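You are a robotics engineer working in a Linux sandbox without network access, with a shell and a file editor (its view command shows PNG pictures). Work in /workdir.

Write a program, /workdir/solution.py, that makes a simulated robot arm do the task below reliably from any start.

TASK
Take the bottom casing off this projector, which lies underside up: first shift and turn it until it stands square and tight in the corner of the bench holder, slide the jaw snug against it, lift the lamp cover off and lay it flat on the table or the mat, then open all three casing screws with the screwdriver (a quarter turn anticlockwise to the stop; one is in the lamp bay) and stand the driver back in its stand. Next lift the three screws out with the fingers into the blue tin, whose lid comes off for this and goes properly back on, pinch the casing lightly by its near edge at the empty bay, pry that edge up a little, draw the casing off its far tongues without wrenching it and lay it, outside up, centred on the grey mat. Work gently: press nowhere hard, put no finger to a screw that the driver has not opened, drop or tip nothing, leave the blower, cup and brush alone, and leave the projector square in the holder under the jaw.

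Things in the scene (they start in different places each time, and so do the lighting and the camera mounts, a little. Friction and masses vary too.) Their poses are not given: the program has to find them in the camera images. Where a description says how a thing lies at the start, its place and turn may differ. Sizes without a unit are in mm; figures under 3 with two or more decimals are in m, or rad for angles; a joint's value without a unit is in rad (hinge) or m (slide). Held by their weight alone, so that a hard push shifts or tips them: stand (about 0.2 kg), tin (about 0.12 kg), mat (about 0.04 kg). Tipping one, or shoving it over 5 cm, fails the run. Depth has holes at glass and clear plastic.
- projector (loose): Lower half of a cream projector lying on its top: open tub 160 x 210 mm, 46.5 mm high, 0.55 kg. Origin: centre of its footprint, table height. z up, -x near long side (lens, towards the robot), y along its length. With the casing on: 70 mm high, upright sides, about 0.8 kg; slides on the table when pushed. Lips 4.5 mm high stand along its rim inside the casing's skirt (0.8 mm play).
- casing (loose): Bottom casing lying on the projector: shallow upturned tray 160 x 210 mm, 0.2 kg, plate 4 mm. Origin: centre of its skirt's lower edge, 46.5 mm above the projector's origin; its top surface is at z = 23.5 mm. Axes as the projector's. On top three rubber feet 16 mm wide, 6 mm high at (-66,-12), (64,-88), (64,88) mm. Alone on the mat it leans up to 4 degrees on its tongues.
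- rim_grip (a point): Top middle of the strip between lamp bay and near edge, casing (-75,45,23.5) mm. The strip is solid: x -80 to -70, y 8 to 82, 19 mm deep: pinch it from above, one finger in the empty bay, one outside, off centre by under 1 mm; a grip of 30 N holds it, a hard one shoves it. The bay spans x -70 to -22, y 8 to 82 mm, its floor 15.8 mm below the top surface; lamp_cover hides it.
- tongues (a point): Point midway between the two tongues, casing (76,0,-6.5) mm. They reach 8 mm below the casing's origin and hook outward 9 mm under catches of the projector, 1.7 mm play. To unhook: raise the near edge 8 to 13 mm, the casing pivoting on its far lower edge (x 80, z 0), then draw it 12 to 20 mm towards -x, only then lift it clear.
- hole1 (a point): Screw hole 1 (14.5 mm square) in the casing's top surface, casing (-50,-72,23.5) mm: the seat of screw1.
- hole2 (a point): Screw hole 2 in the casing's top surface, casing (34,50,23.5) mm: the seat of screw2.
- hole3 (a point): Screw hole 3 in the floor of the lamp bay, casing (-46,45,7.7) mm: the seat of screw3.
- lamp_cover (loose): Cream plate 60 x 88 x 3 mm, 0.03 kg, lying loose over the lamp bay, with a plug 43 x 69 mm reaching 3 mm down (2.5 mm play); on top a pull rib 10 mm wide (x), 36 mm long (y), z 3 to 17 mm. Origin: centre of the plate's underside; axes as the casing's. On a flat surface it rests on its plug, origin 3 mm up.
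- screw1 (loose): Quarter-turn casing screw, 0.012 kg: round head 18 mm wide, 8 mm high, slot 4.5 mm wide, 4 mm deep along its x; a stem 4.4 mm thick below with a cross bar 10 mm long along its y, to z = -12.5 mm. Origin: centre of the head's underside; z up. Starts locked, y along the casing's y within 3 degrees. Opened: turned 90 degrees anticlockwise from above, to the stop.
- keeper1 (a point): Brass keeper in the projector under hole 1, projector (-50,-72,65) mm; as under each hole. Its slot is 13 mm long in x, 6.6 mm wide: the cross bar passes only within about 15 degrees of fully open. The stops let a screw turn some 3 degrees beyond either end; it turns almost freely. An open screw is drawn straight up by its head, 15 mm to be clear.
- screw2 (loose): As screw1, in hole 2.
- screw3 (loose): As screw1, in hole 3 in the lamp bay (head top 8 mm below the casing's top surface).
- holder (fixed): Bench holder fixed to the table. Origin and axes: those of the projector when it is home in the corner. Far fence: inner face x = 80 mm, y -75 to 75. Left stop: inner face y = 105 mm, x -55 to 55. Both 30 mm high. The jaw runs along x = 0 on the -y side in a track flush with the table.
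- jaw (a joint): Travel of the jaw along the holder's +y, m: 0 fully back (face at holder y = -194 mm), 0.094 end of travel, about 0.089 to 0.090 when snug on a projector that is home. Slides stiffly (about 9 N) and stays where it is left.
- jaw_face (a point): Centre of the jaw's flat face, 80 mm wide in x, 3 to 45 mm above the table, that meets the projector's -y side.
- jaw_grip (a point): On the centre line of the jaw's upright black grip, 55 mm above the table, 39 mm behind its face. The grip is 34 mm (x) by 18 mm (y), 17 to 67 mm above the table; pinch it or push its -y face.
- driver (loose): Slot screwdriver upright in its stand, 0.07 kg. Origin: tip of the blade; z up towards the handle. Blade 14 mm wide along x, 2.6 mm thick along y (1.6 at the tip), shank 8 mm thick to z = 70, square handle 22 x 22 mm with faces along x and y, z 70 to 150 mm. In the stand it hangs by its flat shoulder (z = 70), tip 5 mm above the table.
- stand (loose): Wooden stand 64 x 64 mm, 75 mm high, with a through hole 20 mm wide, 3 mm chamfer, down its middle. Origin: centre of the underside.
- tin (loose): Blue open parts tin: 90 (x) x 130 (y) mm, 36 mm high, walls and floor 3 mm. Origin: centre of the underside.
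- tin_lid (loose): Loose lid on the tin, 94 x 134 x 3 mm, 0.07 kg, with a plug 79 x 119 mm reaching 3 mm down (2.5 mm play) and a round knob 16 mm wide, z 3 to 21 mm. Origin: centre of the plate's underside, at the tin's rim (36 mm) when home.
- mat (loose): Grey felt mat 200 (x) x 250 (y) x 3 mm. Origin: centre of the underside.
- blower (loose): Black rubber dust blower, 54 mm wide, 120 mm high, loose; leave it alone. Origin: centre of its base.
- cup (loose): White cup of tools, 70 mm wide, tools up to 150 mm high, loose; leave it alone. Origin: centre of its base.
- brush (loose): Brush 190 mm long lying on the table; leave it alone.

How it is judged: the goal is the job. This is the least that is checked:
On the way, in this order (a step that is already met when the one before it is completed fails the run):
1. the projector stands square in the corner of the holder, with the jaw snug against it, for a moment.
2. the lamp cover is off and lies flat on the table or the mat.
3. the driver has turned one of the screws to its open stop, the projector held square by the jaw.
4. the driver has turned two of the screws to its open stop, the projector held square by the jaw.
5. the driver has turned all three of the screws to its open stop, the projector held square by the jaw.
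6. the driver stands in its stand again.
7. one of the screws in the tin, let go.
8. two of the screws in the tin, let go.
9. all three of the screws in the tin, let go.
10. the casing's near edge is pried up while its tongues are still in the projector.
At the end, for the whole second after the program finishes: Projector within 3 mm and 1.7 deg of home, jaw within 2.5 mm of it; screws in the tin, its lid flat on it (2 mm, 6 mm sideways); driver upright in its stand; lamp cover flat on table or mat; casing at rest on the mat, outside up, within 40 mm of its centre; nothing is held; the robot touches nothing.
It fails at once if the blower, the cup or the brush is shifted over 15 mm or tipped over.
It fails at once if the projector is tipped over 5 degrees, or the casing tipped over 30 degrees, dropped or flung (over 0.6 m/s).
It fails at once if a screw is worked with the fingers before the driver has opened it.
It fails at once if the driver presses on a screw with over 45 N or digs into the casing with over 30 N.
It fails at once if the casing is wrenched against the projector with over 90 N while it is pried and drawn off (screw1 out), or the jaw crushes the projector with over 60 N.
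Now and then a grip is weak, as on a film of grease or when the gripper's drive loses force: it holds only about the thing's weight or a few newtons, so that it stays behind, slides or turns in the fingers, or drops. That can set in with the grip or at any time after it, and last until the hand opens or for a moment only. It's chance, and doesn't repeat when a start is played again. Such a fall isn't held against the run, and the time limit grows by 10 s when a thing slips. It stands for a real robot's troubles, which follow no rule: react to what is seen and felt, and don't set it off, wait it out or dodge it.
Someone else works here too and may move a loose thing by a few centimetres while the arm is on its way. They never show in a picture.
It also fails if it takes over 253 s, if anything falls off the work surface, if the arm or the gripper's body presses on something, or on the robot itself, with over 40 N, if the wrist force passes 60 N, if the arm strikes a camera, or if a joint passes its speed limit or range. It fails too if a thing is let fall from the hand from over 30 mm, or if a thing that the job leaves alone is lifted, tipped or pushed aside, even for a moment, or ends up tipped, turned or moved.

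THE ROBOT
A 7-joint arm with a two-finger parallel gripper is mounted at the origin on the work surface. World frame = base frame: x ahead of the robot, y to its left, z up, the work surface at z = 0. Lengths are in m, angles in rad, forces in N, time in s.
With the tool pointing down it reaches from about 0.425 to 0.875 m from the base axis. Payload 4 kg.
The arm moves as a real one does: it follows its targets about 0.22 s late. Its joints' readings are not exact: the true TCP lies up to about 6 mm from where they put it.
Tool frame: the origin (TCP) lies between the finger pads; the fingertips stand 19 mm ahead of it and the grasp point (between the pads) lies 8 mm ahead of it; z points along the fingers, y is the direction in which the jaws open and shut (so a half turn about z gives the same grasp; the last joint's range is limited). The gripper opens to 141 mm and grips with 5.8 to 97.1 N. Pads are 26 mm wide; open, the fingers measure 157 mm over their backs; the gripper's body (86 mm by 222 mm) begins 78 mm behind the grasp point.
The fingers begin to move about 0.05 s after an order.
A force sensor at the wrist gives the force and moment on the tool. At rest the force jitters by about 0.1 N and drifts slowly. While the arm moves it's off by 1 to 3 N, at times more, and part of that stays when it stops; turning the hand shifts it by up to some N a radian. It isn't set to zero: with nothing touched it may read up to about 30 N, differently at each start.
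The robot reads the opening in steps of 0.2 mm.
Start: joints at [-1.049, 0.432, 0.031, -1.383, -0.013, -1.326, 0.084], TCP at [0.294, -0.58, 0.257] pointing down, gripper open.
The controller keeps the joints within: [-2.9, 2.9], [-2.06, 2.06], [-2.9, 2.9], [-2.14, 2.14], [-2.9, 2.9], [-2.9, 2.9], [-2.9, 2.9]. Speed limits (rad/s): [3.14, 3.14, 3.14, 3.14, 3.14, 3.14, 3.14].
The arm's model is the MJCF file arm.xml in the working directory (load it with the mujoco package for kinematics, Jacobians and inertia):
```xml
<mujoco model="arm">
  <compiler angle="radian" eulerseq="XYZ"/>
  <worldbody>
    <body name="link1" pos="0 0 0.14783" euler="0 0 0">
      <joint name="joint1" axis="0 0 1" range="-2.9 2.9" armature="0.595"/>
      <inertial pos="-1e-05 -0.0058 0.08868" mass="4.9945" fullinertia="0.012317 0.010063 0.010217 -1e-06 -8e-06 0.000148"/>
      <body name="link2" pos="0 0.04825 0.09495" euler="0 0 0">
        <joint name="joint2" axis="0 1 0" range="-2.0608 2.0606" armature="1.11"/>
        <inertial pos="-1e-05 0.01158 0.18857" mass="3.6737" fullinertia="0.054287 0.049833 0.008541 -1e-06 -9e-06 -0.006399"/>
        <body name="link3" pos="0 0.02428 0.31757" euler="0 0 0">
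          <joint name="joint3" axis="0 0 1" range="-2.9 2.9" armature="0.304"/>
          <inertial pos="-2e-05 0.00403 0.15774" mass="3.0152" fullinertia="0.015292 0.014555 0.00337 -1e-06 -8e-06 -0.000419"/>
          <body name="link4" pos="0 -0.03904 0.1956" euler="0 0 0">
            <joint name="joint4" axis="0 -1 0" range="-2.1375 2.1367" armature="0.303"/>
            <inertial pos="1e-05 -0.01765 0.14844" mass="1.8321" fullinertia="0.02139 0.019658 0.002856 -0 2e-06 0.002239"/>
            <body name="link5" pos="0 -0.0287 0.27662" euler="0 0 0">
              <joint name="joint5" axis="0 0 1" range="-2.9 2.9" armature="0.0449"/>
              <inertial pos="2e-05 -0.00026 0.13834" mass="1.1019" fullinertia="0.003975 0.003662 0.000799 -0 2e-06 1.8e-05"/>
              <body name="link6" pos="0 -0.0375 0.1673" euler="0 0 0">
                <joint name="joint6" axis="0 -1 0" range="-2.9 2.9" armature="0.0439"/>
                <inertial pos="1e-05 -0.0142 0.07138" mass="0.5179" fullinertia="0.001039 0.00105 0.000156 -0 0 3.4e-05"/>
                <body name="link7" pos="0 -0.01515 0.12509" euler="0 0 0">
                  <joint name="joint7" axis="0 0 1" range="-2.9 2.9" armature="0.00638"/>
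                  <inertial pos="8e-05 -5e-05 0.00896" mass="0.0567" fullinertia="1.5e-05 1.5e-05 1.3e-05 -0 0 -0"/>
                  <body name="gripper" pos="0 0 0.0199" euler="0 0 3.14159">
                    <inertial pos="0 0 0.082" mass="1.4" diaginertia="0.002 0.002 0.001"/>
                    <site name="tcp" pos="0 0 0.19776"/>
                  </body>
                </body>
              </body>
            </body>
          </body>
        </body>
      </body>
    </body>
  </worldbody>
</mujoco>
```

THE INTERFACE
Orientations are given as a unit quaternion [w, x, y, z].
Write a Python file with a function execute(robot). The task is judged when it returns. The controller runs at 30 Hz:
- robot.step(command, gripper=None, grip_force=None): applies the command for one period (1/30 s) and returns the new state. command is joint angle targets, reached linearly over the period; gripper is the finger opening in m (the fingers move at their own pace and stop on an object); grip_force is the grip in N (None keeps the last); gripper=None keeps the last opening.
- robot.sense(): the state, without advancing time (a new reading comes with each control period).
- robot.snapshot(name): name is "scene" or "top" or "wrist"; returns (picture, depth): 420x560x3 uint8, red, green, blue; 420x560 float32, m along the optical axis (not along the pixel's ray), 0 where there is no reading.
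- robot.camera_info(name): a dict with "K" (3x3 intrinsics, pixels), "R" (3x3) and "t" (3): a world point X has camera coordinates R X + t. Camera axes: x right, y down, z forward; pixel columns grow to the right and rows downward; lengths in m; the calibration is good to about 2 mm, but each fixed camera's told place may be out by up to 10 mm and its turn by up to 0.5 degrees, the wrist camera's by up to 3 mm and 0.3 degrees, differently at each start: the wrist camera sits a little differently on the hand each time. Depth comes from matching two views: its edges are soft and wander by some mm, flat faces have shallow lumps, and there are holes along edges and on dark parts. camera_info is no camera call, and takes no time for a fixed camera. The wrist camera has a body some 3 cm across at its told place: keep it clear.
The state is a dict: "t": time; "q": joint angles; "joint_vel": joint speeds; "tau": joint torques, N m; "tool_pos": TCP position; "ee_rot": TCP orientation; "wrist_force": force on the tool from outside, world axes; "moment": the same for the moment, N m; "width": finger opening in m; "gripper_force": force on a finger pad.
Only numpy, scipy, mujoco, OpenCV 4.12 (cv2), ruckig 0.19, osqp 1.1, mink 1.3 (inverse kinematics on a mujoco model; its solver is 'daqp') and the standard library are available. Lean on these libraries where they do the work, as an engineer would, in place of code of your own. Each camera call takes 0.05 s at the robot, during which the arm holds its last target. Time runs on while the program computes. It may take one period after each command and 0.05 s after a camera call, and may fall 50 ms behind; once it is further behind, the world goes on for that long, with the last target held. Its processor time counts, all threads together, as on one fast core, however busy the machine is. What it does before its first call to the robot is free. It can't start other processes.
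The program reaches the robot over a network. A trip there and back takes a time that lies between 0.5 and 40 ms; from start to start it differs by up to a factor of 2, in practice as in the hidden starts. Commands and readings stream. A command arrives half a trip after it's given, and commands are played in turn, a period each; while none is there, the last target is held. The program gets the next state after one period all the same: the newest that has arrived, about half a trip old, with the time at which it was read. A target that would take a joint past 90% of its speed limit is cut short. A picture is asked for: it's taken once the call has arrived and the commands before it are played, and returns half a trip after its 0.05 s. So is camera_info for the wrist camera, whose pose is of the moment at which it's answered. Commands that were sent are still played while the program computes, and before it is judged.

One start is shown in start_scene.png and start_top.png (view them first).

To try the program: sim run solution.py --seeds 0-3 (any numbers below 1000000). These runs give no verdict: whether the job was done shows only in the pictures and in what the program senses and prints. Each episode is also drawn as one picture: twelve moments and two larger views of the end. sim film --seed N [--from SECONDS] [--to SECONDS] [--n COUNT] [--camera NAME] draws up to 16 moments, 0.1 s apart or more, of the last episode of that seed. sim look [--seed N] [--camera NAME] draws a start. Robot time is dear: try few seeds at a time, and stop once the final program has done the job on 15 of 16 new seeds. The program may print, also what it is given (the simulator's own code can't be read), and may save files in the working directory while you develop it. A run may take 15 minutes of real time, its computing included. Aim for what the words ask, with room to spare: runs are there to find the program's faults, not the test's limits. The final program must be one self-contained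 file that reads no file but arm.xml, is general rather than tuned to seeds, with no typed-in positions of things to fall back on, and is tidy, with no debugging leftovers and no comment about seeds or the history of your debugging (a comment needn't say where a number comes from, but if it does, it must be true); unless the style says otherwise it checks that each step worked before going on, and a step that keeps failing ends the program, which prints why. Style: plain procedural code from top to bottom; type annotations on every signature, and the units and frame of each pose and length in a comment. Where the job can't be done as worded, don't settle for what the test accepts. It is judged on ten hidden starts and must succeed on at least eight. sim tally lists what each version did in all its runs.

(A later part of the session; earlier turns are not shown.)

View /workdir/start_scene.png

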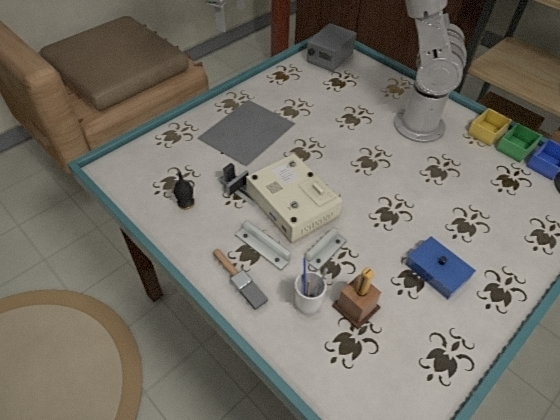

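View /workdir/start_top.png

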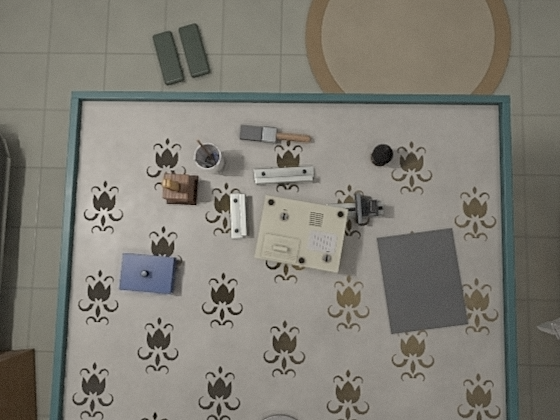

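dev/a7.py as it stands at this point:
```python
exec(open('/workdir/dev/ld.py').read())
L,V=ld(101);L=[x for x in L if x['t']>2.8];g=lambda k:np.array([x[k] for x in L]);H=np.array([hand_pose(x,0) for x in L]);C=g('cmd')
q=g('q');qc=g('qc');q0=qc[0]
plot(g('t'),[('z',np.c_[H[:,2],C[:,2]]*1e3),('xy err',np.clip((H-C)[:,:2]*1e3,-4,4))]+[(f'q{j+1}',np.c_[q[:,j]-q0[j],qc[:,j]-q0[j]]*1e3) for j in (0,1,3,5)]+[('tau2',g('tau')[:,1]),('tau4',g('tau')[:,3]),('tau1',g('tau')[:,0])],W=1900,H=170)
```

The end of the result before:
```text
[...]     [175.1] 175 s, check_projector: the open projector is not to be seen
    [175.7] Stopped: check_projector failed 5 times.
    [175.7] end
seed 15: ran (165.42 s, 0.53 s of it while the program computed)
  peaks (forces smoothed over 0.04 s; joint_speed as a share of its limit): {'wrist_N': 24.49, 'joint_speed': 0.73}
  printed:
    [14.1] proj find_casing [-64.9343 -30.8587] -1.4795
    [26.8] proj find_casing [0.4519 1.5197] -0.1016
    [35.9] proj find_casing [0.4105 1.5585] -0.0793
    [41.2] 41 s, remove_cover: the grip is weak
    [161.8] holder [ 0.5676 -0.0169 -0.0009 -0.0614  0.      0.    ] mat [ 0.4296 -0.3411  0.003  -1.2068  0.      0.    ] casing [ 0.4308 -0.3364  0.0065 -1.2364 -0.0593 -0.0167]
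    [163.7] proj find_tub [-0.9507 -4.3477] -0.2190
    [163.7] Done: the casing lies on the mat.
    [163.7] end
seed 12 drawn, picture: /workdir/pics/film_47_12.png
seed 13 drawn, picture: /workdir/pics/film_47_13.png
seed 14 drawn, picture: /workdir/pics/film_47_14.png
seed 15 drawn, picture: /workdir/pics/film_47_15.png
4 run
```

```bash
cd /workdir && cat > /tmp/t.py <<'E'
exec(open('/workdir/dev/ld.py').read())
ims=[]
for s in (12,13,14,15):
    L,V=ld(s);v=V[-1];ims+=[lab(v),hm(v,0,0.07)]
    if s==12:
        for v in V: print('%.1f'%v.t,v.fn[:4])
mont(ims,4) if mont.__code__.co_argcount>1 else mont(ims)
E
python /tmp/t.py; cat dev/mont.py
```

View /workdir/pics/m.png

```text
0.0 ['survey', 'execute', 'execute', 'main']
2.7 ['calibrate', 'attempt', 'execute', 'execute']
3.9 ['calibrate', 'attempt', 'execute', 'execute']
5.3 ['calibrate', 'attempt', 'execute', 'execute']
7.6 ['calibrate', 'attempt', 'execute', 'execute']
10.9 ['calibrate', 'attempt', 'execute', 'execute']
13.2 ['calibrate', 'attempt', 'execute', 'execute']
14.3 ['locate_holder', 'attempt', 'execute', 'execute']
14.5 ['sight_projector', 'sight_projector', 'seat_projector', 'clamp_projector']
26.6 ['sight_projector', 'sight_projector', 'seat_projector', 'clamp_projector']
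35.5 ['sight_projector', 'sight_projector', 'seat_projector', 'clamp_projector']
37.4 ['sight', 'sight_cover', 'remove_cover', 'attempt']
37.4 ['remove_cover', 'attempt', 'execute', 'execute']
46.0 ['sight', 'sight_cover', 'remove_cover', 'attempt']
48.9 ['sight', 'sight_driver', 'driver_in_stand', 'take_driver']
52.6 ['take_driver', 'open_screws', 'attempt', 'execute']
55.6 ['open_screws', 'attempt', 'execute', 'execute']
61.4 ['turn_screw', 'open_screws', 'attempt', 'execute']
64.1 ['open_screws', 'attempt', 'execute', 'execute']
69.4 ['turn_screw', 'open_screws', 'attempt', 'execute']
72.1 ['open_screws', 'attempt', 'execute', 'execute']
77.2 ['turn_screw', 'open_screws', 'attempt', 'execute']
79.3 ['open_screws', 'attempt', 'execute', 'execute']
85.5 ['turn_screw', 'open_screws', 'attempt', 'execute']
88.6 ['open_screws', 'attempt', 'execute', 'execute']
94.8 ['turn_screw', 'open_screws', 'attempt', 'execute']
98.0 ['open_screws', 'attempt', 'execute', 'execute']
104.1 ['turn_screw', 'open_screws', 'attempt', 'execute']
106.9 ['open_screws', 'attempt', 'execute', 'execute']
107.0 ['return_driver', 'attempt', 'execute', 'execute']
109.8 ['sight', 'return_driver', 'attempt', 'execute']
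109.9 ['return_driver', 'attempt', 'execute', 'execute']
116.7 ['sight', 'sight_driver', 'driver_in_stand', 'return_driver']
118.5 ['sight', 'sight_lid', 'remove_lid', 'attempt']
127.5 ['store_screw', 'attempt', 'execute', 'execute']
132.3 ['sight', 'store_screw', 'attempt', 'execute']
138.0 ['store_screw', 'attempt', 'execute', 'execute']
142.7 ['sight', 'store_screw', 'attempt', 'execute']
148.2 ['store_screw', 'attempt', 'execute', 'execute']
153.3 ['sight', 'store_screw', 'attempt', 'execute']
157.4 ['sight', 'sight_lid', 'replace_lid', 'attempt']
162.6 ['sight', 'replace_lid', 'attempt', 'execute']
167.0 ['sight', 'sight_lid', 'replace_lid', 'attempt']
169.4 ['sight', 'sight_casing', 'take_casing', 'remove_casing']
171.1 ['pinch_rim', 'take_casing', 'remove_casing', 'attempt']
175.0 ['check_casing', 'take_casing', 'remove_casing', 'attempt']
177.1 ['check_casing', 'take_casing', 'remove_casing', 'attempt']
177.1 ['remove_casing', 'attempt', 'execute', 'execute']
184.0 ['remove_casing', 'attempt', 'execute', 'execute']
185.9 ['sight_projector', 'sight_projector', 'check_projector', 'attempt']
187.4 ['sight_projector', 'sight_projector', 'check_projector', 'attempt']
189.0 ['sight_projector', 'sight_projector', 'check_projector', 'attempt']
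190.5 ['sight_projector', 'sight_projector', 'check_projector', 'attempt']
192.0 ['sight_projector', 'sight_projector', 'check_projector', 'attempt']
import cv2,numpy as np
def mont(ims,cols=3,fn='/workdir/pics/m.png'):
    ims=list(ims)
    H=max(i.shape[0] for i in ims);W=max(i.shape[1] for i in ims)
    ims=[cv2.copyMakeBorder(i if i.ndim==3 else cv2.cvtColor(i,cv2.COLOR_GRAY2BGR),0,H-i.shape[0],0,W-i.shape[1],0) for i in ims]
    while len(ims)%cols: ims.append(np.zeros_like(ims[0]))
    cv2.imwrite(fn,np.vstack([np.hstack(ims[i:i+cols]) for i in range(0,len(ims),cols)]))
def plot(t,rows,fn='/workdir/pics/p.png',W=1500,H=190):
    out=[]
    cols=[(0,0,220),(0,150,0),(220,0,0),(0,0,0),(200,0,200),(0,160,200),(120,120,120)]
    t=np.array(t)
    for name,y in rows:
        y=np.array(y,float).reshape(len(t),-1);im=np.full((H,W,3),255,np.uint8)
        lo,hi=np.nanmin(y),np.nanmax(y);hi+=1e-9
        X=lambda tt:70+(tt-t[0])/(t[-1]-t[0])*(W-80);Y=lambda v:H-18-(v-lo)/(hi-lo)*(H-34)
        for v in np.linspace(lo,hi,5):
            cv2.line(im,(70,int(Y(v))),(W,int(Y(v))),(225,225,225));cv2.putText(im,f'{v:.3g}',(2,int(Y(v))+4),0,0.42,(0,0,0))
        st=[s for s in (0.2,0.5,1,2,5,10,20) if (t[-1]-t[0])/s<26][0]
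        for tt in np.arange(np.ceil(t[0]/st)*st,t[-1],st):
            cv2.line(im,(int(X(tt)),0),(int(X(tt)),H-14),(225,225,225));cv2.putText(im,f'{tt:.4g}',(int(X(tt))-10,H-3),0,0.4,(0,0,0))
        for k in range(y.shape[1]):
            cv2.polylines(im,[np.c_[X(t),Y(y[:,k])].astype(np.int32)],False,cols[k],1,cv2.LINE_AA)
        cv2.putText(im,name,(80,12),0,0.5,(0,0,0));out.append(im)
    cv2.imwrite(fn,np.vstack(out))
```

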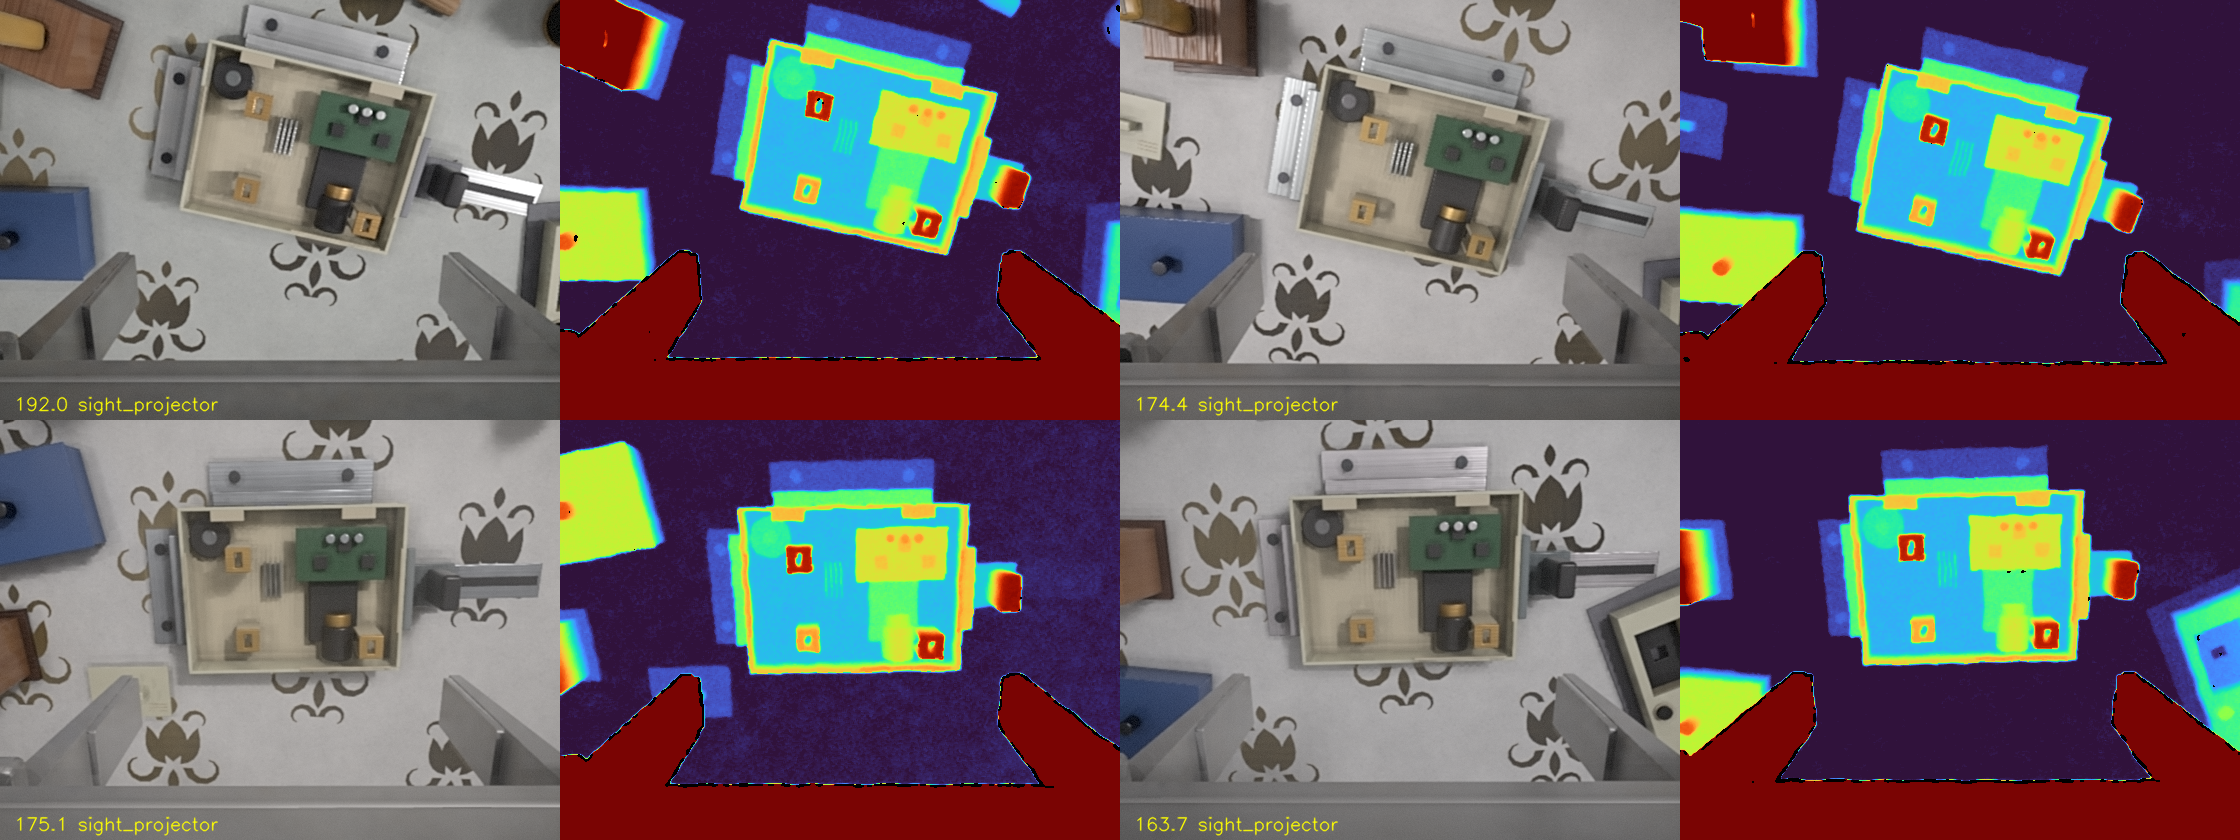

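```bash
cd /workdir && cat > /tmp/t.py <<'E'
exec(open('/workdir/dev/ld.py').read())
for s in (12,13,14,15):
    L,V=ld(s);print('seed',s)
    c=[v for v in V if 'sight_projector' in v.fn and v.t<60][-1]
    cas=upright(find_casing(c,0));seats=[at(cas,*x) for x in SEATS]
    ims=[]
    for v in V:
        if v.fn[0] in('open_screws','turn_screw','store_screw'):
            out=[]
            for i in range(3):
                try:
                    sc=find_screw(v,seats[i]);out.append('%d: %6.1f (%4.1f %4.1f)'%(i,90-np.degrees(short_of_open(sc,seats[i])),*local(seats[i],sc[:3])[:2]*1e3))
                except Fault: out.append(' '*21)
            try: g=find_driver_grip(v)[[0,2,5]]*1e3 if v.fn[0]!='store_screw' else ''
            except Fault: g=''
            print('%.1f %-12s'%(v.t,v.fn[0]),*out,g)
            if s==12 and v.fn[0]=='open_screws': ims.append(lab(v))
    if s==12: mont(ims,4);trace(L,55,72)
E
python /tmp/t.py
```

View /workdir/pics/p.png

```text
seed 12
55.6 open_screws  0:    2.1 (-0.3 -1.1) 1:    0.4 (-0.1 -0.7)                       [ -0.5159 -81.5555  -3.146 ]
61.4 turn_screw                         1:   23.5 (-1.3  1.5)                       [ -0.5447 -81.3763  -3.2253]
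64.1 open_screws  0:    1.8 (-0.2 -0.1) 1:   43.5 (-1.4  0.1) 2:    1.5 ( 0.0  0.2) [ -1.2876 -82.6959   3.3438]
69.4 turn_screw                         1:   43.6 (-0.7  0.2)                       [ -0.9552 -82.1076   0.534 ]
72.1 open_screws  0:    1.7 (-1.7  0.0) 1:   43.4 (-2.6 -0.2) 2:   41.0 (-2.7  0.1) [ -1.0966 -82.2839   1.4755]
77.2 turn_screw   0:   29.3 (-2.2  1.6)                       2:   41.3 (-2.7 -0.2) [ -0.8385 -81.8155  -1.0412]
79.3 open_screws  0:   41.7 (-1.1 -0.6) 1:   43.4 (-0.8 -0.4)                       [ -0.3873 -81.8543  -3.954 ]
85.5 turn_screw                         1:   76.7 (-2.7 -0.1) 2:   40.6 (-0.8 -0.4) [ -0.6679 -81.7009  -1.6756]
88.6 open_screws  0:   42.4 (-1.5 -0.1) 1:   93.1 (-1.4  0.2) 2:   40.7 (-1.8 -0.1) [ -0.9455 -82.4134   0.4892]
94.8 turn_screw                         1:   92.8 (-1.0  0.7) 2:   93.4 (-1.3  0.7) [ -0.4234 -81.4583  -3.8514]
98.0 open_screws  0:   41.8 (-2.3 -0.1) 1:   92.8 (-2.5 -0.6) 2:   91.8 (-2.8 -1.1) [ -0.4024 -81.4919  -4.8742]
104.1 turn_screw   0:   78.9 (-3.3  0.7) 1:   92.9 (-2.1 -0.0) 2:   91.4 (-2.5 -0.5) [ -0.4052 -81.3703  -3.7838]
106.9 open_screws  0:   90.7 (-2.8 -0.3) 1:   93.0 (-2.5 -0.8) 2:   91.7 (-2.9 -0.7) [  0.0594 -80.9657  -8.91  ]
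127.5 store_screw                        1:   93.3 (-1.8 -1.1)                       
138.0 store_screw  0:   90.0 (-1.9  0.5)                       2:   91.8 (-1.9  0.1) 
148.2 store_screw  0:   90.0 (-3.0 -1.2)                                             
seed 13
55.0 open_screws  0:  179.5 ( 0.4  0.6) 1:    2.3 ( 0.1  0.8)                       [ -0.9084 -81.1887   1.7729]
61.1 turn_screw                                               2:    2.7 ( 1.1 -0.2) [ -0.8737 -81.4918   2.5237]
64.2 open_screws  0:    0.2 ( 0.3  1.2) 1:   93.9 (-0.4  1.1) 2:    2.8 (-0.1  1.4) [ -1.6919 -82.3316   8.0556]
70.1 turn_screw                         1:   94.1 ( 0.1  1.6) 2:   83.6 (-1.3  1.8) [ -1.4144 -82.2162   7.1193]
73.8 open_screws  0:    0.0 (-0.9  1.3) 1:   93.1 (-1.6  0.5) 2:   91.4 (-2.4  0.2) [ -1.1941 -81.8577   4.6482]
79.5 turn_screw                         1:   94.0 (-1.0  0.2) 2:   91.4 (-1.6  0.3) [ -0.8928 -81.0939   2.8676]
82.3 open_screws  0:   93.1 (-2.2  0.5) 1:   93.4 (-1.5  0.4) 2:   91.6 (-2.4  0.3) [ -1.0005 -81.1749   3.0834]
103.6 store_screw                        1:   93.4 (-0.7  0.4)                       
113.9 store_screw  0:   92.1 (-1.0  1.3)                       2:   92.1 (-1.1  0.7) 
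124.4 store_screw  0:   92.9 (-2.1  0.2)                                             
128.3 store_screw  0:   80.1 (-1.1 -0.4)                                             
seed 14
53.4 open_screws  0:    2.0 ( 0.9 -0.8) 1:    2.4 ( 0.5 -0.5)                       [ -0.6793 -82.5843  -3.8651]
58.9 turn_screw                                               2:    0.1 ( 1.1 -1.1) [ -0.4705 -82.2184  -5.1706]
62.0 open_screws  0:    1.4 ( 0.6  0.4) 1:   93.7 (-0.4  0.5) 2:    0.3 ( 0.0  0.5) [ -1.4221 -82.8887   2.3505]
67.4 turn_screw                         1:   93.4 ( 0.7  0.9) 2:   92.0 (-0.0  0.6) [ -0.9074 -82.479   -1.4799]
70.6 open_screws  0:    1.8 (-0.6  0.1) 1:   93.2 (-1.6 -0.6) 2:   93.3 (-2.0 -0.6) [ -1.351  -83.1489   1.7806]
76.0 turn_screw                         1:   93.6 (-0.7 -0.1) 2:   93.4 (-1.1 -1.1) [ -1.523  -83.3135   3.5843]
78.8 open_screws  0:   93.3 (-1.4 -0.3) 1:   93.6 (-1.6 -0.8) 2:   93.1 (-2.1 -0.2) [ -1.1945 -82.8815   0.117 ]
101.1 store_screw                        1:   93.4 (-0.4 -0.7)                       
105.9 store_screw                        1:   89.0 (-0.3 -0.7)                       
116.8 store_screw  0:   93.4 ( 0.0 -0.2)                       2:   93.1 (-0.7 -0.3) 
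128.3 store_screw  0:   93.2 (-1.5 -0.2)                                             
seed 15
60.0 open_screws  0:    0.1 ( 0.8 -0.6) 1:    3.6 ( 0.5 -0.7)                       [ -0.4731 -81.0579  -3.3229]
65.2 turn_screw                                               2:    1.3 ( 2.2 -1.3) [ -0.3121 -80.9534  -4.0596]
68.5 open_screws  0:    0.5 ( 0.2  0.4) 1:   92.2 (-0.1 -0.4) 2:    1.3 ( 0.8  0.3) [ -0.675  -81.236   -1.3903]
74.2 turn_screw                         1:   91.9 ( 0.7  0.3) 2:   91.5 ( 1.2  0.9) [  0.2932 -82.415   -8.4239]
77.9 open_screws  0:    0.7 (-0.7  0.5) 1:   91.7 (-1.5 -0.5) 2:   93.2 (-0.9 -1.2) [ -0.3848 -80.7452  -4.3309]
83.0 turn_screw                         1:   92.1 (-0.5 -1.0) 2:   92.9 (-0.0 -0.5) [ -0.0691 -80.3336  -6.1624]
85.8 open_screws  0:   92.7 (-1.9 -0.3) 1:   91.4 (-1.5 -0.4) 2:   92.8 (-0.9 -0.5) [ -0.8604 -81.4195   0.3798]
105.5 store_screw                        1:   91.0 (-0.2 -0.9)                       
116.0 store_screw  0:   92.7 (-0.3  0.8)                       2:   92.0 ( 0.4 -0.1) 
126.3 store_screw  0:   91.4 (-1.7  0.1)
```

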